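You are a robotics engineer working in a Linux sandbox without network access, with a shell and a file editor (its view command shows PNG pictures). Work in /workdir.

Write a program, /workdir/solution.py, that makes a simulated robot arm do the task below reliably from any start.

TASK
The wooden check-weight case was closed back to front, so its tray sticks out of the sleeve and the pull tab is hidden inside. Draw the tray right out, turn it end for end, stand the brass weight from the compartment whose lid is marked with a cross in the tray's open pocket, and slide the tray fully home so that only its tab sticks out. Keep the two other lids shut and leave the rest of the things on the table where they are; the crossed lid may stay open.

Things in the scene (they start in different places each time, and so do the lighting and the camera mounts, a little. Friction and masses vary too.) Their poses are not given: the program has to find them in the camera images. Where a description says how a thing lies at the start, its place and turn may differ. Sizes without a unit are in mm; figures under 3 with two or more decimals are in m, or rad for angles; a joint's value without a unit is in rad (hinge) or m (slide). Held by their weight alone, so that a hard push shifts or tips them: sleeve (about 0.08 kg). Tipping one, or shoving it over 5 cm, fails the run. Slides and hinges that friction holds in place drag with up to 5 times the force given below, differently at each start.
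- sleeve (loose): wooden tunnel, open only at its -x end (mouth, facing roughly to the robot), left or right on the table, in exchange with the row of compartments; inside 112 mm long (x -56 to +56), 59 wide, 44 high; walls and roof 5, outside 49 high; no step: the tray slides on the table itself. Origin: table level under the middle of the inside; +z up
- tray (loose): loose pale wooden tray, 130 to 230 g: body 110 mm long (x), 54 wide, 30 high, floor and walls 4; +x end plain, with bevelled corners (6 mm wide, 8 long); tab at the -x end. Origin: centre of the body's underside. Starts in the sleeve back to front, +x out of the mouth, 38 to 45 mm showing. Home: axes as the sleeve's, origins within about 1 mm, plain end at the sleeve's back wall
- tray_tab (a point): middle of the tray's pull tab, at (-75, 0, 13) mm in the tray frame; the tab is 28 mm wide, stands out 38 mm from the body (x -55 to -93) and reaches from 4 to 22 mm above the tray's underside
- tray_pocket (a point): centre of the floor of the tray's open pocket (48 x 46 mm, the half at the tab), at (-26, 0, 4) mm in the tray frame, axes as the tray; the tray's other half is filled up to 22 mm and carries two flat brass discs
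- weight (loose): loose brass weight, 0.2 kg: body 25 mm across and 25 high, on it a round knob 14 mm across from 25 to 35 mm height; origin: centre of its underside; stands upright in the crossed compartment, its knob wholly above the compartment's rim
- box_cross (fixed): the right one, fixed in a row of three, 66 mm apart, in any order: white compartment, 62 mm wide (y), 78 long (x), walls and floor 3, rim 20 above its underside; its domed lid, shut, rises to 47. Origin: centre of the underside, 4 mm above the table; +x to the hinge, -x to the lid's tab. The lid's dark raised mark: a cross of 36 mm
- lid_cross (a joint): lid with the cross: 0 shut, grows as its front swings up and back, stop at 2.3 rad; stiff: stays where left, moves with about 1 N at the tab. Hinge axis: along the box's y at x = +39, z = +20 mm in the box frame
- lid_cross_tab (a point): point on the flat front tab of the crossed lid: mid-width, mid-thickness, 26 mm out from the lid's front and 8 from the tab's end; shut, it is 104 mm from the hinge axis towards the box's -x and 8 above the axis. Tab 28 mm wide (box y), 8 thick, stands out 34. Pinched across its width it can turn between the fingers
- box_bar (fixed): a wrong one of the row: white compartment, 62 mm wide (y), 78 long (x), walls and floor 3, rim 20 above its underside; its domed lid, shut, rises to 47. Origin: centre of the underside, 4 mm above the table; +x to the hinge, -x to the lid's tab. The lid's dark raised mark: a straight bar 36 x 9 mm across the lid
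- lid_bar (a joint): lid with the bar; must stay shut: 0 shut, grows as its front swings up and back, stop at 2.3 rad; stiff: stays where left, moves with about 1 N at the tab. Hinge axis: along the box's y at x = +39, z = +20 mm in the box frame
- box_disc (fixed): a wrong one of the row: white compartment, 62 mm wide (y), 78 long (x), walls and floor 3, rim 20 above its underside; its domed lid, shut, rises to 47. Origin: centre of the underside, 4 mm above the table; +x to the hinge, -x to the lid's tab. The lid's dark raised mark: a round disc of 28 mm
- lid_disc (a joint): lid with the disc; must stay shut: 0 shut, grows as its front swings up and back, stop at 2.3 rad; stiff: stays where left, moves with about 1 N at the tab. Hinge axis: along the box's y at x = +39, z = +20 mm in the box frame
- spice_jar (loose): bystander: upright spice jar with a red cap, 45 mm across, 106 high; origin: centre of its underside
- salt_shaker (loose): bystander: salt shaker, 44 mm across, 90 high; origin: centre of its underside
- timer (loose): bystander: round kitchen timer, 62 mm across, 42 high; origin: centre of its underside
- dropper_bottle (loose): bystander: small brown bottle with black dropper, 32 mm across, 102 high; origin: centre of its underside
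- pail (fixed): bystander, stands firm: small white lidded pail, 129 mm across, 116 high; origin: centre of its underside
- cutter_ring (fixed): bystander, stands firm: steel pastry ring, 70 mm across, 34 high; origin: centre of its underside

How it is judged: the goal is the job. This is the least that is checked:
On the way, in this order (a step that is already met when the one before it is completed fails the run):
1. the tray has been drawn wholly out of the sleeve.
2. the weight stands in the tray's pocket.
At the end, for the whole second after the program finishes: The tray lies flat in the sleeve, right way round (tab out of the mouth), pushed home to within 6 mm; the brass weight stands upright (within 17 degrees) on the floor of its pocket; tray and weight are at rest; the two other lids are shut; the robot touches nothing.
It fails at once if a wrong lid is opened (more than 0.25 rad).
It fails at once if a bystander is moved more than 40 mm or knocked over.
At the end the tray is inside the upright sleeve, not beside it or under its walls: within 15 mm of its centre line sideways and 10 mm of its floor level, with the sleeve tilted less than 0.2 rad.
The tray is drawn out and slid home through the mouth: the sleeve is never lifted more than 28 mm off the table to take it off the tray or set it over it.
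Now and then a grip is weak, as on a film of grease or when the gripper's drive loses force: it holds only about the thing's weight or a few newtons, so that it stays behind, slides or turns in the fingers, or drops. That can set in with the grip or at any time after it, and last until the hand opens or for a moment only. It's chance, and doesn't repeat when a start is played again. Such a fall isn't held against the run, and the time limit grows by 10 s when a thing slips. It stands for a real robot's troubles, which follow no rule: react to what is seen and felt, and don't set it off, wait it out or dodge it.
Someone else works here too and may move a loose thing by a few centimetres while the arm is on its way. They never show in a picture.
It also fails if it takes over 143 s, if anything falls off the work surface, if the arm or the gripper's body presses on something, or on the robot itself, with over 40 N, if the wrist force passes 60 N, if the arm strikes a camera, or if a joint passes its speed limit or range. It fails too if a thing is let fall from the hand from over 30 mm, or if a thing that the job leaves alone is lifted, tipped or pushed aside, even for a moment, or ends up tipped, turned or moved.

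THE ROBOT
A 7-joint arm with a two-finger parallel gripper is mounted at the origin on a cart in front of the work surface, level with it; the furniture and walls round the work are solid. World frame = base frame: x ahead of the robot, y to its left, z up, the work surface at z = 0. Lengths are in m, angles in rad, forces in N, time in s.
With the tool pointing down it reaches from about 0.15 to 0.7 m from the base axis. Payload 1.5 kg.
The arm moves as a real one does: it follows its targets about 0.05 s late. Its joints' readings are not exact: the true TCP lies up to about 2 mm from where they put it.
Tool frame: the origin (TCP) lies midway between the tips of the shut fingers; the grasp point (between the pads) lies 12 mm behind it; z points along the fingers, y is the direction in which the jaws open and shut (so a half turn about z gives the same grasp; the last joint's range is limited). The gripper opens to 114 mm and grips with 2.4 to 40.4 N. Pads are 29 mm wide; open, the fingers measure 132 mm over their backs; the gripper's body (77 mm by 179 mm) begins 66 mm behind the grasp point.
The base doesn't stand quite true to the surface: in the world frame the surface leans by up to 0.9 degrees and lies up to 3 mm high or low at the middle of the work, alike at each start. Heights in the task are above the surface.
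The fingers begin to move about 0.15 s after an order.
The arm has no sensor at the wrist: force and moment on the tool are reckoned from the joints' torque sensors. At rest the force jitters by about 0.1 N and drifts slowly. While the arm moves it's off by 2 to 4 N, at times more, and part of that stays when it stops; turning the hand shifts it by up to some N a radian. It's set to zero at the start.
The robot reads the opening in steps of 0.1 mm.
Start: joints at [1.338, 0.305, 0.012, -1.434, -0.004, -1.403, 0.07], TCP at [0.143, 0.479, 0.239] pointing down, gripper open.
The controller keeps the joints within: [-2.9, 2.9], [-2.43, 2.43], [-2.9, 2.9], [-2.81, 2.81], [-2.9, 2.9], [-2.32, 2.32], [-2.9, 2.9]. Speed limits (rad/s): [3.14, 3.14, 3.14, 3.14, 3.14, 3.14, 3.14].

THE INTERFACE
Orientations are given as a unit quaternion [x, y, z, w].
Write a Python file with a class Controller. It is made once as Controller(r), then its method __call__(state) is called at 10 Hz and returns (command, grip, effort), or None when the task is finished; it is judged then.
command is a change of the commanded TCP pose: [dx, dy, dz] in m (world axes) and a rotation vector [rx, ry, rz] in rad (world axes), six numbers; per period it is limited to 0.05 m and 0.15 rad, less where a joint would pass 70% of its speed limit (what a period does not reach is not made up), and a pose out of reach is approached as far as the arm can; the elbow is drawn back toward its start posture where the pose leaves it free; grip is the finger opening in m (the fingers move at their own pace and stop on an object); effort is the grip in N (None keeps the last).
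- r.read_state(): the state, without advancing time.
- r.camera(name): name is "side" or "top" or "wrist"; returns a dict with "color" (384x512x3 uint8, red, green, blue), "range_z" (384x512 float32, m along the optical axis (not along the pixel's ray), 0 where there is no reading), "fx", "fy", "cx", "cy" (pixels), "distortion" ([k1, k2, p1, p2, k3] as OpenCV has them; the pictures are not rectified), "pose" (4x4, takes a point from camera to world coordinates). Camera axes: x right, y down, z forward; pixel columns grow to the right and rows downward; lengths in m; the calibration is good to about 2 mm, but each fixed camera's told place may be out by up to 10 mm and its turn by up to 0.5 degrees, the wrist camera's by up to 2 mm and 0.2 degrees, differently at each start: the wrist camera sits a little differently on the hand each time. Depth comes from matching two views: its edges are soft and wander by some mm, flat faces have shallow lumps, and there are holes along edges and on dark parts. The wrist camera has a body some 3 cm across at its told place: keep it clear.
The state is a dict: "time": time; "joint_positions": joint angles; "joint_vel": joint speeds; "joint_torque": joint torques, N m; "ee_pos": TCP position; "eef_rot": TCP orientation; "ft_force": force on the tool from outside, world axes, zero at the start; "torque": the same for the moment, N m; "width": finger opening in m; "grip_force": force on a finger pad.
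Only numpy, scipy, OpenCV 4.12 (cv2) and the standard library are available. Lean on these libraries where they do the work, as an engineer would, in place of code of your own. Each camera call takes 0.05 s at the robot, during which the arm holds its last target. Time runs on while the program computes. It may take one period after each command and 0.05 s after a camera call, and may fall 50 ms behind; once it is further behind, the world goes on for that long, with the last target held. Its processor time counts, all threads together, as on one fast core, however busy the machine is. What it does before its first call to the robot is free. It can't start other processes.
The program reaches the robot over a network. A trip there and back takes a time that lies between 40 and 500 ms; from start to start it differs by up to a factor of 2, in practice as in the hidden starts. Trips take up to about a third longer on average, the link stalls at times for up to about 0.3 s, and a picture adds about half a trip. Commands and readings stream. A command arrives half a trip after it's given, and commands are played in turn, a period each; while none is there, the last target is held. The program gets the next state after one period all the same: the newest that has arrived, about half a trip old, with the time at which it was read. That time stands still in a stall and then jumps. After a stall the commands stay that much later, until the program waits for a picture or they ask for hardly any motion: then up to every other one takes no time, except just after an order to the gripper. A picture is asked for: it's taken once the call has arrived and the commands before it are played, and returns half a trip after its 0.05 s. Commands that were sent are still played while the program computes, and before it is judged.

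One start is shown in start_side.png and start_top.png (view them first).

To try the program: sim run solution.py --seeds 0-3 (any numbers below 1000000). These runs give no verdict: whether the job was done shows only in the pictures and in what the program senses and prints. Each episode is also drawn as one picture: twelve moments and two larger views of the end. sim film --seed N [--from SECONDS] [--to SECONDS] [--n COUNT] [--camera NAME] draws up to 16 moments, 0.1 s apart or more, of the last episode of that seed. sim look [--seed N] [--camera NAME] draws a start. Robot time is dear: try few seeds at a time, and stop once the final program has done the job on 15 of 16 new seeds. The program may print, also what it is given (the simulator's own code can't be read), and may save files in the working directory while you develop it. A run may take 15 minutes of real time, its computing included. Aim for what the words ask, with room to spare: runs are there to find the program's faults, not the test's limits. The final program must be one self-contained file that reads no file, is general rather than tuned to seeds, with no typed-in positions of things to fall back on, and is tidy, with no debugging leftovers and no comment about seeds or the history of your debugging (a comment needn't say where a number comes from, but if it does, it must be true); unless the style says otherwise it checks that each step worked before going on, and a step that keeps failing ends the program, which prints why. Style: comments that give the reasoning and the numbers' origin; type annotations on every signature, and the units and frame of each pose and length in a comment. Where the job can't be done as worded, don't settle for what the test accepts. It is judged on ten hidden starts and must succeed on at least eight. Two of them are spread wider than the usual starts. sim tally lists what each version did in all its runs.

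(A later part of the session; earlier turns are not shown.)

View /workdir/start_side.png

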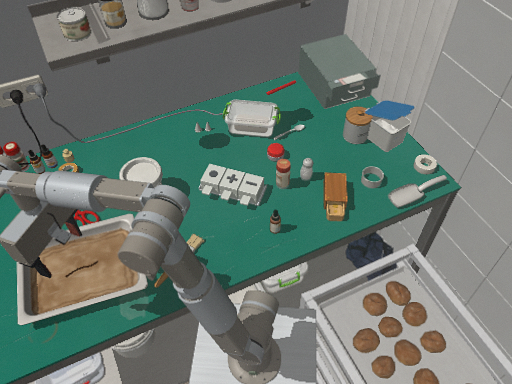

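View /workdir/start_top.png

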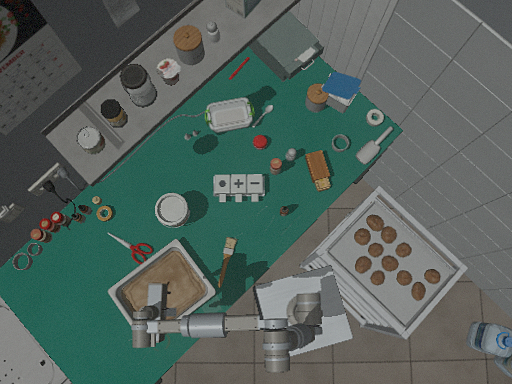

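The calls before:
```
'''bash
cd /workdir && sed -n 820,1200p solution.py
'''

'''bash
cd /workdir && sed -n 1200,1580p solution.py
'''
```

```text
        for _ in range(20):
            if self.held is not None or abs(self.state["width"] - self.opening) < 0.02:
                return  # they make the rest in 0.2 s
            yield np.zeros(6)

    def catch_up(self) -> Steps:
        """Hold still until the readings show the arm where it has been sent."""
        for _ in range(12):
            if np.linalg.norm(self.state["ee_pos"] - self.position) < 0.001:
                return
            yield np.zeros(6)

    def move(self, *legs: tuple[Array, float], limit: float = BUMP_FORCE) -> Steps:
        """Go through hand poses, each with its speed (m/s), without stopping between them.

        A force above `limit`, or the loss of what is held, raises a Mishap.
        """
        poses, times = [self.pose], [0.0]
        for pose, speed in legs:
            change = pose - poses[-1]
            # Turn rates stay below the 1.5 rad/s of a command and the 2.2 rad/s of a joint.
            spin = min(1.35, 9 * speed)
            times.append(times[-1] + max(np.linalg.norm(change[:3]) / speed, abs(change[3]) / spin,
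                                         abs(wind(pose) - wind(poses[-1])) / 1.6,
                                         np.abs(change[4:]).max() / 0.7, 1e-4))
            poses.append(pose)
        # A running mean over three periods makes the ramps and rounds the corners.
        count = int(np.ceil(times[-1] / PERIOD))
        ticks = np.arange(-1, count + 3) * times[-1] / count
        track = np.transpose([np.convolve(np.interp(ticks, times, axis), np.ones(3) / 3, "valid")
                              for axis in np.transpose(poses)])
        for done, pose in enumerate(track):
            force = np.linalg.norm(self.state["ft_force"])
            if force > limit:
                for earlier in track[:done][:-9:-1]:  # the reading may be 0.8 s old
                    yield self._command(earlier)
                raise Mishap(f"the hand met {force:.0f} N")
            if self.lost():
                raise Mishap("the thing slipped out of the fingers")
            yield self._command(pose)

    def _command(self, pose: Array) -> Array:
        """The command (world frame) that makes a hand pose the commanded one."""
        position = self.table[:3, :3] @ pose[:3] + self.table[:3, 3]
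        rotation = Rotation.from_matrix(self.table[:3, :3]) * attitude(pose)
        command = np.r_[position - self.position, (rotation * self.rotation.inv()).as_rotvec()]
        self.position, self.rotation = position, rotation
        self.path.append(pose)
        return command

    def let_go(self) -> Steps:
        """Free the hand. What it still holds goes back the way it came, so as not to fall."""
        if self.held is not None:
            if not self.lost():
                for pose in self.path[::-1]:
                    yield self._command(pose)
            yield from self.release(self.state["width"] + 0.012)

    def grasp(self, width: float, effort: float) -> Steps:
        """Shut the fingers on something of the given width, and see that it is there."""
        opening, self.opening, self.effort = self.opening, 0.0, effort
        last = self.state
        for _ in range(30):
            yield np.zeros(6)
            now = self.state
            # Readings are old, so only a width that has shrunk and then stands still counts.
            if now["time"] > last["time"] + 0.05:
                if now["width"] < opening - 0.002 and abs(now["width"] - last["width"]) < 0.0004:
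                    break
                last = now
        if abs(self.state["width"] - width) > 0.004:
            self.opening = opening
            raise Mishap(f"the fingers shut to {self.state['width'] * 1000:.1f} mm, not {width * 1000:.0f}")
        self.held, self.path = width, []

    def release(self, opening: float) -> Steps:
        """Open the fingers and give them the time for it."""
        travel = opening - self.state["width"]
        self.opening, self.held = opening, None
        yield from self.wait(0.25 + travel / 0.1)  # the fingers start late and make 0.11 m/s


class Controller:
    """The job, written as a generator that is advanced by one command per call."""

    def __init__(self, r: Any) -> None:
        self.robot = r
        self.arm = Arm(r.read_state())
        self.clutter = Clutter()
        self.sleeve = self.tray = self.row = self.box = np.zeros(3)  # planar poses, as last seen
        self.lid: float | None = None  # the crossed lid's angle, None after it has been handled
        self.weight = np.zeros(2)  # (x, y) at which to look for the weight
        self.loaded = False  # whether the weight stands in the pocket
        self.job = self.work()

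    def __call__(self, state: dict) -> tuple[Array, float, float] | None:
        self.arm.update(state)
        try:
            return next(self.job), self.arm.opening, self.arm.effort
        except StopIteration:
            print("Done: the tray is home with the weight in its pocket.")
        except Failure as failure:
            print(f"Stopped: {failure}.")
        return None

    def work(self) -> Steps:
        """The whole job. The limits count every move of a step and the look that confirms it."""
        self.find_stations()
        self.calibrate_wrist_camera()
        yield from self.survey_case()
        yield from self.repeat("turn the tray and enter it", self.seat_tray, 2 * ATTEMPTS + 1)
        yield from self.survey_row()
        yield from self.repeat("open the crossed lid", self.open_lid, ATTEMPTS + 1)
        yield from self.repeat("put the weight into the pocket", self.load_weight, 2 * ATTEMPTS)
        yield from self.repeat("slide the tray home", self.push_home, ATTEMPTS + 2)

    def repeat(self, aim: str, step: Callable[[], Steps], limit: int) -> Steps:
        """Run a step until it returns True, which it does on seeing its aim met."""
        looked_around = False
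        for _ in range(limit):
            try:
                if (yield from step()):
                    return
            except (Mishap, NoRoom) as trouble:
                if isinstance(trouble, NoRoom) and looked_around:
                    raise
                print(f"{self.arm.state['time']:.1f} s, trying to {aim}: {trouble}.")
                yield from self.arm.let_go()
                here = self.arm.pose
                yield from self.arm.move((at_height(here, max(here[2], TRAVEL)), BRISK), limit=np.inf)
                if isinstance(trouble, NoRoom):
                    looked_around = True
                    yield from self.look_around()
        raise Failure(f"could not {aim} in {limit} goes")

    # ------------------------------------------------------------------------ looking

    def find_stations(self) -> None:
        """Find sleeve and row in the top picture, to within the 25 mm that it may be out."""
        picture = self.robot.camera("top")
        view = View(picture, Lens(picture), picture["pose"], np.zeros(picture["range_z"].shape, bool))
        ahead, yaws = np.array([0.4, 0.0]), np.linspace(-1.2, 1.2, 13)  # the reach ahead of the base
        self.sleeve = view.find(SLEEVE, ahead, 0.45, yaws, fine=False)
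        self.row = view.find(ROW, ahead, 0.45, yaws, fine=False)
        self.tray = compose(self.sleeve, MOUTH_X + NOSE_X - 0.04, 0.0, np.pi)  # 40 mm showing

    def calibrate_wrist_camera(self) -> None:
        """Find the wrist camera's true place on the hand from the open fingers in its picture."""
        picture = self.robot.camera("wrist")
        state = self.robot.read_state()
        tool = np.eye(4)
        tool[:3, :3], tool[:3, 3] = Rotation.from_quat(state["eef_rot"]).as_matrix(), state["ee_pos"]
        self.lens = Lens(picture)
        self.mount = np.linalg.inv(tool) @ picture["pose"]  # 4x4, camera to tool
        points = self.lens.points(picture, self.mount)[picture["range_z"] > 0]
        errors = []
        for side in (1, -1):
            x, y, z = points[side * points[:, 1] > 0].T
            depth = side * y - state["width"] / 2  # into the finger from its pad's face
            along_pad = (z > -0.04) & (z < -0.01)
            face = np.median(depth[along_pad & (np.abs(depth) < 0.005) & (np.abs(x) < 0.007)])
            depth = depth - face
            flank = along_pad & (np.abs(depth - 0.0045) < 0.0025) & (np.abs(x - FINGER_SIDE_X) < 0.006)
            root = (np.abs(depth - 0.0015) < 0.001) & (np.abs(z - PAD_ROOT_Z) < 0.005) & (np.abs(x) < 0.008)
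            errors.append([np.median(x[flank]) - FINGER_SIDE_X, side * face, np.median(z[root]) - PAD_ROOT_Z])
        error = np.clip(np.nan_to_num(np.mean(errors, 0)), -0.003, 0.003)  # tool frame
        self.correction = np.eye(4)  # true camera to told camera
        self.correction[:3, 3] = -error @ self.mount[:3, :3]
        self.mount = self.mount @ self.correction

    def look(self) -> Steps:
        """Take a wrist picture at rest; returns its View."""
        arm = self.arm
        yield from arm.wait(0.4)
        picture = self.robot.camera("wrist")
        x, y, z = np.moveaxis(self.lens.points(picture, self.mount), 2, 0)  # tool frame
        fingers, load = (z < 0.003) & (np.abs(x) < 0.022), (z < 0.04) & (x * x + y * y < 0.022 ** 2)
        hand = fingers | load | (z < -BODY_START)
        hidden = cv2.dilate((hand & (picture["range_z"] > 0)).astype(np.uint8), np.ones((13, 13))) > 0
        view = View(picture, self.lens, picture["pose"] @ self.correction, hidden)
        arm.table = view.table
        arm.state = self.robot.read_state()
        # A command cut short by a joint's speed is not made up, so check the bookkeeping.
        if not arm.in_step or np.linalg.norm(arm.state["ee_pos"] - arm.position) > 0.004:
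            yield from arm.settle()
        return view

    def remember(self, view: View) -> None:
        """Add a picture to the map."""
        self.clutter.absorb(view, [(self.sleeve, SLEEVE_BOX), (self.tray, TRAY_BOX)])

    def locate_sleeve(self, view: View) -> bool:
        """Update the sleeve's pose from a picture, if enough of it is in there."""
        sleeve = view.find(SLEEVE, self.sleeve, 0.08, self.sleeve[2] + np.linspace(-0.6, 0.6, 9))
        if sleeve is not None:
            self.sleeve = sleeve
        return sleeve is not None

    def locate_tray(self, view: View) -> bool:
        """Update the tray's pose from a picture: near where it was expected, else anywhere."""
        for radius, yaws in ((0.06, np.linspace(-0.3, 0.3, 7)), (0.2, np.arange(-np.pi, np.pi, 0.14))):
            tray = view.find(TRAY, self.tray, radius, self.tray[2] + yaws, self.sleeve)
            if tray is not None:
                self.tray = tray
                self.remember(view)
                return True
        return False

    def travel(self, goal: Array) -> Steps:
        """Go to a hand pose over the top of everything."""
        here = self.arm.pose
        # Long moves go higher because their corners are rounded off by more.
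        floor = TRAVEL if np.linalg.norm(goal[:2] - here[:2]) > 0.15 or self.arm.held else HOVER
        # Slower with the weight, which is then thrown less far if it slips.
        speed = 0.2 if self.arm.held else FAST
        yield from self.arm.move((at_height(here, max(here[2], floor)), FAST),
                                 (at_height(goal, max(goal[2], floor)), speed), (goal, FAST))

    def survey_case(self) -> Steps:
        """From 0.33 m up the picture spans 0.6 m: the case and all the room for turning the tray."""
        front = to_table(self.sleeve, (MOUTH_X - 0.01, 0.0))
        yield from self.travel(within_reach(hand_pose(front, 0.33, self.sleeve[2])))
        view = yield from self.look()
        if not (self.locate_sleeve(view) and self.locate_tray(view)):
            raise Failure("the sleeve and its tray are not to be seen")
        # A second picture from further out shows what the fingers hid in the first.
        front = to_table(self.sleeve, (MOUTH_X - 0.15, 0.0))
        yield from self.travel(within_reach(hand_pose(front, 0.3, self.sleeve[2])))
        self.remember((yield from self.look()))

    def look_around(self) -> Steps:
        """See the hand's surroundings from two sides, which clears what is stale in the map."""
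        here = self.arm.pose
        self.arm.opening = WIDE_OPEN
        bearing = np.arctan2(here[1], here[0])
        for side in (1, -1):
            xy = to_table(np.r_[here[:2], bearing], (-0.07, 0.07 * side))
            yield from self.travel(within_reach(hand_pose(xy, 0.26, bearing)))
            self.remember((yield from self.look()))

    def look_at_case(self, x: float, height: float = HOVER) -> Steps:
        """Find sleeve and tray from over the tray's axis at x (tray frame); returns the View."""
        def look_along(pose: Array, along: float, z: float) -> Steps:
            """Look from over a planar pose's x axis, with the picture's long side along it."""
            over = hand_pose(to_table(pose, (along, 0.0)), z, pose[2] + np.pi / 2)
            yield from self.travel(self.arm.nearest(over))
            return (yield from self.look())

        for z in (height, 0.2, 0.27):
            # A tray that stands apart does not share a close picture with the sleeve. It is
            # looked at last, since it is what the hand comes down on.
            ahead = to_local(self.sleeve, to_table(self.tray, (x, 0.0)))
            apart = ahead[0] < -0.125 or abs(ahead[1]) > 0.04
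            found = apart and self.locate_sleeve((yield from look_along(self.sleeve, -0.03, z)))
            view = yield from look_along(self.tray, x, z)
            if (found or self.locate_sleeve(view)) and self.locate_tray(view):
                return view
        raise Failure("the sleeve and its tray are no longer to be seen")

    def survey_row(self) -> Steps:
        """Find the row and the crossed compartment; a second look moves the hand's shadow."""
        for x, height in ((-0.03, 0.23), (0.02, 0.19), (-0.07, 0.28)):
            yield from self.travel(within_reach(hand_pose(to_table(self.row, (x, 0.0)), height, self.row[2])))
            view = yield from self.look()
            self.remember(view)
            row = view.find(ROW, self.row, 0.06, self.row[2] + np.linspace(-0.5, 0.5, 11))
            if row is not None:
                self.row, self.box = row, view.crossed_box(row)
                if self.box is not None:
                    self.lid, self.weight = 0.0, self.box[:2]
                    return
        raise Failure("the lid with the cross is not to be made out")

    # ------------------------------------------------------------------------ the tray

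    def descend(self, goal: Array, clear: float) -> Steps:
        """Come down on a hand pose; below the height `clear` straight and slowly."""
        yield from self.arm.await_opening()
        here = self.arm.pose
        yield from self.arm.move((at_height(goal, min(here[2], HOVER)), FAST),
                                 (at_height(goal, clear + 0.012), 0.16),
                                 (at_height(goal, goal[2] + 0.008), CAREFUL), (goal, 0.02))
        yield from self.arm.wait(0.4)  # the arm overshoots by a millimetre or two and comes back

    def rise(self) -> Steps:
        """Go straight up to HOVER, slowly while the fingers are beside something."""
        here = self.arm.pose
        yield from self.arm.move((at_height(here, here[2] + 0.025), BRISK), (at_height(here, HOVER), FAST))

    def tab(self) -> Array:
        """The middle of the tray's tab, sleeve frame: the best known point once the tray is in."""
        return to_local(self.sleeve, to_table(self.tray, (TAB_X, 0.0)))

    def short_of_home(self) -> float:
        """How far the tray has still to go along the sleeve."""
        return HOME_X + TAB_X - self.tab()[0]

    def entered(self) -> bool:
        """Whether the tray is right way round with 30 mm or more of its 110 inside the sleeve."""
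        return (-0.01 < self.short_of_home() < 0.082 and abs(self.tab()[1]) < 0.02
                and abs(wrap(self.tray[2] - self.sleeve[2])) < 0.3)

    def seat_tray(self) -> Steps:
        """Do whichever move brings the tray nearer to being entered the right way round."""
        yield from self.look_at_case(BLOCK_GRIP.x)
        if self.entered():
            return True
        yield from self.advance_tray()
        return False

    def advance_tray(self) -> Steps:
        """Hook the tray out, turn it or enter it, as its pose in the sleeve frame calls for."""
        x, y, yaw = relative(self.sleeve, self.tray)
        inside = x + NOSE_X - MOUTH_X  # length of its body in the sleeve, either way round
        in_lane = abs(y) < 0.03 and x < 0.01
        if abs(yaw) < 1.3:
            plan = self.plan_entry(inside if in_lane and abs(yaw) < 0.35 and inside > -0.04 else None)
        elif in_lane and abs(yaw) > 2.6 and inside > -0.046:
            if inside > 0.036 and (yield from self.hook_out(inside)):
                return
            plan = self.plan_turn(inside)
        else:
            plan = self.plan_turn(None)
        yield from self.carry_tray(plan)

    def can_take(self, grip: Grip, tray: Array) -> bool:
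        """Whether the open hand can come down on the tray at a planar pose in this grip."""
        fingers = to_table(tray, grip.fingers(PLAY))
        room = self.clutter.distance_from(self.clutter.height > grip.z - 0.003)
        return (not (self.loaded and grip.yaw) and room[self.clutter.index(fingers)].min() > 0.001
                and box_distance(to_local(self.sleeve, fingers), SLEEVE_BOX).min() > 0.003
                and self.clutter.body_gap([grip.hand(carried(tray))]) > 0.003)

    def draw_lane(self, grip: Grip, inside: float) -> list[Array] | None:
        """Carried poses that draw the back to front tray out until its tab is 14 mm clear."""
        return plan_lane(self.clutter, self.sleeve, grip, np.linspace(inside, -0.052, 9), True)

    def lift_off(self) -> list[Array]:
        """Carried poses that raise a tray from where it lies and back it off the sleeve."""
        poses = [carried(self.tray, SKIM)]
        for _ in range(7):
            if box_distance(to_local(self.sleeve, to_table(poses[-1], TRAY_RIM)), SLEEVE_BOX).min() > 0.005:
                break
            poses.append(poses[-1] - np.r_[0.01 * np.cos(self.sleeve[2]), 0.01 * np.sin(self.sleeve[2]), 0, 0, 0])
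        return poses

    def hook_out(self, inside: float) -> Steps:
        """Pull the tray by its nose wall until a finger fits into its pocket.

        Returns False, without moving, if there is no room for that or for what follows.
        """
        arm = self.arm
        opening, z = 0.02, 0.0255  # the tips are about halfway between the block's top and the wall's
        for left in (0.022, 0.03):  # of the body in the sleeve; the finger needs 34 mm or less
            hooked = lane_pose(self.sleeve, left, True, 0.0, False)[:3]
            # One fingertip goes into the 8 mm deep recess, its pad 9 mm behind the 4 mm wall.
            # A hook needs no grip, and a pull ahead of the centre of mass keeps the tray straight.
            start, end = (hand_pose(to_table(tray, (NOSE_X - behind + opening / 2, 0.0)), z, hooked[2] + np.pi / 2)
                          for tray, behind in ((self.tray, 0.013), (hooked, 0.004)))
            swept = to_table(np.linspace(np.r_[self.tray[:2], hooked[2]], hooked, 5)[:, None], TRAY_RIM)
            if (self.clutter.distance_from(self.clutter.height > 0)[self.clutter.index(swept)].min() > 0.003
                    and self.clutter.body_gap([start, end]) > 0.003
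                    and self.can_take(BLOCK_GRIP, hooked) and self.draw_lane(BLOCK_GRIP, left)):
                break
        else:
            return False
        start = arm.nearest(start)
        end[3] = start[3]
        arm.opening = opening
        yield from self.descend(start, 0.045)
        yield from arm.move((end, 0.05))
        yield from arm.wait(0.2)
        yield from arm.move((end + 0.003 * (start - end) / np.linalg.norm(start - end), CAREFUL))  # unhook
        self.tray = hooked
        yield from self.rise()
        arm.opening = BLOCK_GRIP.width + 2 * PLAY
        return True

    def plan_turn(self, inside: float | None) -> Carry:
        """Plan to draw the tray out, if it is in the sleeve, and set it down the right way round."""
        # 26 mm before the mouth leaves room to open the finger that is on the nose.
```

```text
        # 26 mm before the mouth leaves room to open the finger that is on the nose.
        front = compose(self.sleeve, MOUTH_X - NOSE_X - 0.026, 0.0, 0.0)
        for grip in (BLOCK_GRIP, WAIST_GRIP, NOSE_GRIP):
            if not self.can_take(grip, self.tray):
                continue
            lead = self.lift_off() if inside is None else self.draw_lane(grip, inside)
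            if lead is None:
                continue
            ground = Planner(self.clutter, self.sleeve, grip, 0.0)
            if (ground.margins(ground.shift(front, 1)) > [0.006, 0.0, 0.018]).all():
                goals = [front]
            else:
                goals = [ground.parking(front)]
            # The last joint cannot make a whole half turn with the jaws across the tray.
            goals += [ground.parking(front + [0.0, 0.0, yaw]) for yaw in (1.0, -1.0)]
            # Lower is better, but a skewed stop on the way is worse than the next lift up.
            ranked = [(i + 1.5 * (j > 0), lift, goal) for i, lift in enumerate(LIFTS)
                      for j, goal in enumerate(goals) if goal is not None]
            for _, lift, goal in sorted(ranked, key=itemgetter(0)):
                plan = self.connect(grip, lift, lead, [carried(goal, SKIM)])
                if plan is not None:
                    return plan
        raise NoRoom("there is no room to draw the tray out and turn it")

    def plan_entry(self, inside: float | None) -> Carry:
        """Plan to slide the tray's nose in until the sleeve guides it, its pocket still open.

        `inside` is given if the tray already stands in the lane, facing the mouth.
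        """
        ground = self.clutter.distance_from(self.clutter.height > 0)
        for depth in (0.05, 0.056, 0.063):  # deeper if its tab would come to rest on something
            rest = lane_pose(self.sleeve, depth, False, 0.0, False)
            if ground[self.clutter.index(to_table(rest, TRAY_RIM))].min() > 0.004:
                break
        # The grip at the tail has too long a lever for anything but a short, low move.
        for grip in (WAIST_GRIP, TAIL_GRIP) if inside is None else (TAIL_GRIP, WAIST_GRIP):
            trail = plan_lane(self.clutter, self.sleeve, grip, np.linspace(-0.02, depth, 8), False)
            if trail is None or not self.can_take(grip, self.tray):
                continue
            trail.append(carried(rest, SKIM))
            if inside is not None:
                yaw = trail[0][2] + wrap(self.tray[2] - trail[0][2])
                poses = [carried(np.r_[self.tray[:2], yaw], SKIM)] + trail
                wound = self.wind_hand(grip, poses)
                if wound is not None:
                    return Carry(grip, wound[1], [(poses, ENTERING)])
            for lift in LIFTS:
                plan = self.connect(grip, lift, self.lift_off(), trail)
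                if plan is not None:
                    return plan
        raise NoRoom("there is no room to bring the tray to the sleeve's mouth")

    def connect(self, grip: Grip, lift: float, lead: list[Array], trail: list[Array]) -> Carry | None:
        """Join two runs of carried poses by a way at the given lift, turning either way round."""
        if lift < max(lead[-1][3], trail[0][3]):
            return None
        planner = Planner(self.clutter, self.sleeve, grip, lift)
        start, goal = lead[-1][:3], trail[0][:3]
        short = wrap(goal[2] - start[2])
        options = []
        for swing in (short, short - np.sign(short) * 2 * np.pi)[:1 + (abs(short) > 2.0)]:
            end = np.r_[goal[:2], start[2] + swing]
            found = self.wind_hand(grip, [carried(start), carried(end)]) and planner.way(start, end)
            if found is None:
                continue
            way = [carried(start, lift)] + found[1]
            onward = [pose + [0, 0, end[2] - goal[2], 0, 0] for pose in trail]
            wound = self.wind_hand(grip, lead + way + onward)
            if wound is not None:  # a half turn of the empty hand counts as 0.13 m of way
                legs = [(lead, CAREFUL), (way, 0.12), (onward, ENTERING)]
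                options.append((found[0] + 0.04 * wound[0], Carry(grip, wound[1], legs)))
        return min(options, key=itemgetter(0))[1] if options else None

    def wind_hand(self, grip: Grip, poses: list[Array]) -> tuple[float, int] | None:
        """Arm.half_turns for a run of the tray's carried poses."""
        return self.arm.half_turns(np.array([grip.hand(pose) for pose in poses]))

    def carry_tray(self, plan: Carry) -> Steps:
        """Take the tray, move it as planned and set it down."""
        arm, grip = self.arm, plan.grip
        first, last = plan.legs[0][0][0], plan.legs[-1][0][-1]
        standing = carried(np.r_[self.tray[:2], first[2] + wrap(self.tray[2] - first[2])])
        arm.opening = grip.width + 2 * PLAY
        yield from self.travel(at_height(grip.hand(standing, plan.turns), HOVER))
        yield from self.descend(grip.hand(standing, plan.turns), 0.045)
        yield from arm.grasp(grip.width, 35.0)
        for poses, speed in plan.legs:
            self.tray = poses[len(poses) // 2][:3]  # where to look for it if it slips on this leg
            yield from arm.move(*[(grip.hand(pose, plan.turns), speed) for pose in poses])
        self.tray = last[:3]
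        arm.effort = 12.0  # a tray that has sagged then slides back up instead of jamming
        yield from arm.move((grip.hand(carried(last, 0.001), plan.turns), 0.03))
        yield from arm.wait(0.2)
        yield from arm.release(grip.width + 2 * PLAY)
        yield from self.rise()

    def push_home(self) -> Steps:
        """Push the tray with the shut fingers until its nose meets the back wall."""
        arm = self.arm
        yield from self.look_at_case(-0.04)
        if not self.entered():
            yield from self.advance_tray()
            return False
        if self.short_of_home() < 0.0025:
            return True
        start, end, back, reached = self.plan_push()
        arm.opening = 0.0
        yield from self.travel(at_height(start, HOVER))
        yield from self.descend(start, 0.04)
        yield from arm.move((end + 0.15 * (start - end), 0.04), (end, 0.02))
        yield from arm.wait(0.4)
        self.tray = reached
        yield from arm.move((back, CAREFUL))
        yield from self.rise()
        return False

    def plan_push(self) -> tuple[Array, Array, Array, Array]:
        """Hand poses to start at, push to and draw back to, and the tray's planar pose then.

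        Best is the flat back of a finger on the tab's end, 2 mm further than home, by which the
        loose sleeve gives way. Where that has no room the hand leans sideways, turns across the
        lane, or makes a first push on the rear wall above the tab, which stops short of the roof.
        """
        options = []
        for (face, low, goal, leans), (yaw, half, wide) in itertools.product(
                ((TAIL_X, 0.011, HOME_X + 0.002, (0.0, 0.2, -0.2, 0.45, -0.45)),
                 (-NOSE_X, 0.025, HOME_X - 0.014, (0.0, 0.2, -0.2, 0.35, -0.35))),
                ((np.pi / 2, FINGER, PAD_HALF), (0.0, PAD_HALF, FINGER))):
            if goal < HOME_X - self.short_of_home() + 0.003:
                continue
            reached = compose(self.sleeve, goal, 0.0, 0.0)
            places = ((self.tray, 0.007), (reached, 0.0), (reached, 0.008))
            spots = [to_table(tray, (face - half - gap, 0.0)) for tray, gap in places]
            turned = self.arm.nearest(hand_pose(spots[0], low, self.sleeve[2] + yaw))[3]
            across = turned - self.sleeve[2]
            room = self.clutter.distance_from(self.clutter.height > low - 0.004)[self.clutter.index(spots[0])]
            for lean in leans:
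                z = low + 0.7 * wide * abs(lean)  # a leaning fingertip dips one corner
                poses = [hand_pose(xy, z, turned, -lean * np.sin(across), lean * np.cos(across)) for xy in spots]
                gap = min(room - PAD_HALF, self.clutter.body_gap(poses))
                options.append((min(gap, 0.009) - 1e-4 * len(options), gap, *poses, reached))
        _, gap, *plan = max(options, key=itemgetter(0))
        if gap < 0.002:
            raise NoRoom("there is no room for the hand to push the tray home")
        return tuple(plan)

    # ------------------------------------------------------------------------ lid and weight

    def lid_way(self, first: float, pitch: float, roll: float) -> list[Array]:
        """Hand poses that swing the crossed lid by its tab from the given angle to LID_OPEN.

        The hand starts with the given tilt and straightens as the tab rises.
        """
        way = []
        for angle in np.linspace(first, LID_OPEN, 25):
            x = HINGE_XZ[0] - TAB_RADIUS * np.cos(angle) + TAB_RISE * np.sin(angle)
            z = HINGE_XZ[1] + TAB_RADIUS * np.sin(angle) + TAB_RISE * np.cos(angle)
            tilt = np.clip((1.2 - angle) / 0.9, 0, 1) * np.array([pitch, roll])
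            way.append(about_grasp_point(within_reach(hand_pose(to_table(self.box, (x, 0.0)), z, self.box[2], *tilt))))
        return way

    def plan_lid(self, first: float) -> list[Array]:
        """The most upright way of swinging the lid that keeps the gripper's body clear.

        At the shut tab the body is lower than the tallest bystanders. Rolling lifts one end of
        it, and the tab is thin enough to be held askew. Pitching takes it over the lid, up to
        the 0.4 rad at which the fingers would meet the lid's front edge.
        """
        best = (-np.inf, [])
        for pitch, roll in sorted(itertools.product((0.0, 0.17, 0.33), np.arange(-4, 5) / 10), key=np.linalg.norm):
            way = self.lid_way(first, pitch, roll)
            gap = self.clutter.body_gap(way[:14:2])
            if gap > best[0] + 0.001:
                best = (gap, way)
            if gap > 0.007:
                break
        if best[0] < 0.001:
            raise NoRoom("a bystander leaves the hand no room at the crossed lid")
        return best[1]

    def look_down_on(self, xy: Array, height: float = TRAVEL) -> Steps:
        """Take a picture of the place (x, y), with the hand square to the row; returns its View."""
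        yield from self.travel(within_reach(hand_pose(xy, height, self.box[2])))
        view = yield from self.look()
        self.remember(view)
        return view

    def open_lid(self) -> Steps:
        """Swing the lid up by its tab, which turns between the fingers."""
        arm = self.arm
        if self.lid is None:
            arm.opening = WIDE_OPEN  # the fingers would hide a half raised tab
            self.lid = (yield from self.look_down_on(self.box[:2], 0.17)).lid_angle(self.box)
            if self.lid is None:
                return False
            if self.lid > 1.8:  # from here on it is clear of the gripper's body at the weight
                return True
        way, self.lid = self.plan_lid(self.lid), None
        arm.opening = 0.04  # 6 mm to the tab on either side, 23 mm to its neighbours
        yield from self.travel(at_height(way[0], max(HOVER + 0.01, way[0][2] + 0.04)))
        yield from arm.await_opening()
        yield from arm.move((at_height(way[0], way[0][2] + 0.035), 0.16), (way[0], CAREFUL))
        yield from arm.wait(0.2)
        yield from arm.grasp(0.028, 15.0)  # firm enough for a 5 N lid, loose enough to let it turn
        yield from arm.move(*[(pose, 0.11) for pose in way[1:]])
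        yield from arm.release(0.04)
        yield from arm.move((at_height(way[-1], TRAVEL + 0.005), BRISK))
        return False

    def load_weight(self) -> Steps:
        """Find the weight and do what brings it nearer to standing in the pocket."""
        arm = self.arm
        # Close by first, then wider and to either side of what the fingers hide.
        for back, height in ((0.0, TRAVEL), (0.04, 0.26), (0.15, 0.26), (-0.08, 0.26)):
            view = yield from self.look_down_on(self.weight * (1 - back / np.linalg.norm(self.weight)), height)
            upright = view.find_upright_weight()
            found = view.find_fallen_weight(self.case_pixels(view)) if upright is None else upright
            if found is not None:
                break
            arm.opening = WIDE_OPEN
        else:
            raise Failure("the weight is nowhere to be seen from where it could be taken up")
        if upright is not None and self.in_pocket(upright):
            return True
        expected, self.weight = self.weight, found[:2]
        if height > TRAVEL or np.linalg.norm(self.weight - expected) > 0.06:
            return False  # look again from close by
        try:
            if upright is None:
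                yield from self.stand_weight(view, found)
                return False
            return (yield from self.carry_weight(view, upright))
        except Mishap:
            if arm.lost():
                self.weight = arm.last_felt
            raise

    def case_pixels(self, view: View) -> Array:
        """The pixels of a picture that show sleeve or tray."""
        return (((box_distance(to_local(self.sleeve, view.points), SLEEVE_BOX) < 0.004) & (view.height < 0.054))
                | ((box_distance(to_local(self.tray, view.points), TRAY_BOX) < 0.004) & (view.height < 0.033)))

    def carry_weight(self, view: View, weight: Array) -> Steps:
        """Take the upright weight (x, y, z of its underside) by its knob to the pocket.

        Returns whether it is then seen standing there.
        """
        arm = self.arm
        hold = WEIGHT_SHOULDER + 0.0012  # TCP above the weight's underside: just off its shoulder
        pose, arm.opening = self.pinch_at_knob(view, weight[:2], weight[2] + hold, self.box[2], (0.0, 0.2, -0.2))
        yield from self.travel(at_height(pose, TRAVEL))
        yield from self.descend(pose, pose[2] + 0.015)
        yield from arm.grasp(KNOB_GRIPPED, 30.0)
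        # Try the grip 5 mm up, from where a weight that slides out still lands on its foot.
        yield from arm.move((at_height(pose, pose[2] + 0.005), 0.02))
        yield from arm.catch_up()
        yield from self.rise()
        # Low over the pocket, so that a slip is a short fall, yet 15 mm above the sleeve.
        view = yield from self.look_at_case(POCKET_XY[0], 0.09)
        # Mid-pocket, or as far back as keeps the fingers from the roof over a tray that is in deep.
        mouth = to_local(self.tray, to_table(self.sleeve, (MOUTH_X, 0.0)))[0]
        spot = to_table(self.tray, (np.clip(mouth - 0.028, -0.034, POCKET_XY[0]), 0.0))
        z = POCKET_FLOOR + hold + 0.0015  # let go 1.5 mm up rather than press on the tray
        pose, opening = self.pinch_at_knob(view, spot, z, self.tray[2] + np.pi / 2, (pose[4],))
        if np.linalg.norm(pose[:2] - arm.pose[:2]) > 0.015:
            yield from self.travel(at_height(pose, HOVER))
        arm.effort = 15.0  # a weight that has sagged then slides back up instead of jamming
        yield from self.descend(pose, 0.05)
        self.weight = spot
        yield from arm.release(opening)
        yield from self.rise()
        seen = (yield from self.look_at_case(POCKET_XY[0])).find_upright_weight()
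        return seen is not None and self.in_pocket(seen)

    def in_pocket(self, weight: Array) -> bool:
        """Note and return whether the weight, given by its underside (x, y, z), is in the pocket."""
        self.loaded = bool(box_distance(to_local(self.tray, weight), POCKET_BOX) == 0
                           and abs(weight[2] - POCKET_FLOOR) < 0.003)
        return self.loaded

    def pinch_at_knob(self, view: View, xy: Array, z: float, yaw: float,
                      leans: tuple[float, ...]) -> tuple[Array, float]:
        """Hand pose and opening for the knob at (x, y): clear of what is seen and within reach.

        The hand keeps near the given yaw and takes one of the given pitches.
        """
        points = view.points[view.firm & (view.height > z + 0.001)]
        points = points[np.abs(np.linalg.norm(points[:, :2] - xy, axis=1) - 0.03) < 0.016]
        options = []
        for lean, turn, opening in itertools.product(leans, np.arange(-3, 5) * np.pi / 8, (0.026, 0.022, 0.019)):
            # A leaning fingertip dips towards the shoulder, which reaches 10 mm along it.
            pose = self.arm.nearest(hand_pose(xy, z + 0.01 * abs(lean), yaw + turn, lean))
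            reach = opening / 2 + FINGER
            local = to_local(np.r_[xy, pose[3]], points)
            gap = min(box_distance(local, (-PAD_HALF, PAD_HALF, -reach, reach)).min(initial=1.0),
                      self.clutter.body_gap([pose]), (opening - KNOB_WIDTH) / 2,
                      MAX_STRETCH + 0.015 - np.linalg.norm(wrist(at_height(pose, TRAVEL))))
            options.append((gap - 0.001 * abs(turn) - 0.015 * abs(lean) + 0.01 * opening, gap, pose, opening))
        _, gap, pose, opening = max(options, key=itemgetter(0))
        if gap < 0.001:
            raise NoRoom("there is no room for the fingers at the weight")
        return pose, opening

    def stand_weight(self, view: View, fallen: Array) -> Steps:
        """Pinch a toppled weight's body with the hand leaning over its knob, and lean back.

        Where the hand cannot lean far enough the weight is only laid in the open for the next go.
        """
        arm = self.arm
        take, put, opening = self.plan_standing(view, fallen)
        arm.opening = opening
        yield from self.travel(at_height(take, TRAVEL))
        yield from arm.settle()  # leaning this far may have met a joint's speed limit
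        # The fingers may have little room, so they feel their way down the last 15 mm.
        yield from self.descend(at_height(take, take[2] + 0.015), take[2] + 0.025)
        yield from arm.move((take, 0.006), limit=BUMP_FORCE / 2)
        yield from arm.grasp(WEIGHT_WIDTH - 0.001, 30.0)  # round, so it sinks into the pads a little
        yield from self.rise()
        yield from self.travel(at_height(put, TRAVEL))
        yield from arm.settle()
        arm.effort = 12.0
        yield from self.descend(put, 0.03)
        self.weight = put[:2]
        yield from arm.release(0.045)
        yield from self.rise()

    def plan_standing(self, view: View, fallen: Array) -> tuple[Array, Array, float]:
        """Hand poses to take up and put down a toppled weight, and the opening to take it with."""
        radius, (heading, elevation) = WEIGHT_WIDTH / 2, fallen[3:]
        case = np.vstack([np.c_[xy, np.full(len(xy), top)] for xy, top in
                          ((to_table(self.sleeve, outline(corners(SLEEVE_BOX), 0.005)[0]), 0.049),
                           (to_table(self.tray, outline(corners(TRAY_BOX), 0.005)[0]), 0.03))])
        near = view.points[view.firm & (view.height > 0.004)]
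        near = near[np.linalg.norm(near - fallen[:3], axis=1) < 0.07]
        near = near[weight_distance(fallen, near) > 0.005]
        taken = (self.clutter.height > 0) | self.clutter.void | self.clutter.unknown()
        taken[self.clutter.index(case)] = True
        spots = np.mgrid[-0.24:0.25:0.03, -0.24:0.25:0.03].reshape(2, -1).T + fallen[:2]
        spots = spots[self.clutter.distance_from(taken)[self.clutter.index(spots)] > 0.055]
        spots = spots[np.linalg.norm(spots - fallen[:2], axis=1).argsort()]

        def hand(centre: Array, towards: float, lean: float, flip: int, depth: float, roll: float = 0.0) -> Array:
            """Hand pose, its TCP `depth` past the body's centre, leant over the knob and rolled
            round the weight's axis. A flip of -1 is the same grasp half a turn on."""
            yaw, pitch, roll = (Rotation.from_euler("ZXY", [towards, roll, lean])
                                * Rotation.from_euler("z", np.pi * (flip < 0))).as_euler("ZYX")
            bearing = np.arctan2(centre[1], centre[0])
            pose = hand_pose(centre, centre[2], bearing + wrap(yaw - bearing), pitch, roll)
            return np.r_[pose[:3] + attitude(pose).apply([0.0, 0.0, depth]), pose[3:]]

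        def possible(pose: Array) -> bool:
            """Whether the arm can take up a hand pose, with room round the gripper's body."""
            # A leaning hand near the base would line up with the forearm, where the wrist locks.
            return (abs(wind(pose)) < 2.0 and np.linalg.norm(wrist(at_height(pose, TRAVEL))) < MAX_STRETCH
                    and np.linalg.norm(wrist(pose)[:2]) > 0.3 + 0.12 * min(abs(pose[4]) / 0.5, 1)
                    and self.clutter.body_gap([pose], case) > 0.008)

        for lean, roll, opening, skew, flip in itertools.product(
                (0.72, 0.45, 0.0, 0.22, -0.22, -0.45), (0.0, 0.15, -0.15, 0.3, -0.3), (0.036, 0.03),
                (0.0, 0.15, -0.15), (1, -1)):
            # As deep as keeps the lowest corner of the fingertips 1.5 mm off the floor.
            dip = PAD_HALF * abs(np.sin(lean)) + (opening / 2 + FINGER) * abs(np.sin(roll))
            depth = min(0.006, radius - 0.0015 - dip)
            if depth < 0.004 - 0.005 * abs(lean):  # the pads would miss the body's widest line
                continue
            take = hand(fallen[:3], heading + skew, lean, flip, depth, roll)
            local = attitude(take).inv().apply(near - take[:3])
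            fingers = np.c_[np.abs(local[:, 0]) - PAD_HALF,
                            np.abs(np.abs(local[:, 1]) - (opening + FINGER) / 2) - FINGER / 2, local[:, 2]]
            # Soft depth edges thicken a wall by a millimetre or two.
            if (signed_distance(fingers) < -0.001).sum() > 8 or not possible(take):
                continue
            # The weight rights itself from 0.7 rad off upright; 0.4 leaves room for error.
            rise = min(elevation + lean + 0.85, np.pi / 2 - 0.1)
            rise = rise if rise > np.pi / 2 - 0.4 else 0.0
            for spot, towards in itertools.product(spots, heading + np.pi / 4 * np.array([0, 1, -1, 2, -2, 3, -3, 4])):
                centre = np.r_[spot, radius * (np.sin(rise) + np.cos(rise)) + 0.002]
                put = hand(centre, towards, lean + elevation - rise, flip, depth)
                if possible(put) and (rise or possible(hand(centre, towards, 0.72, flip, 0.0))):
                    return take, put, opening
        raise NoRoom("the weight has fallen over where the fingers cannot take it")
```

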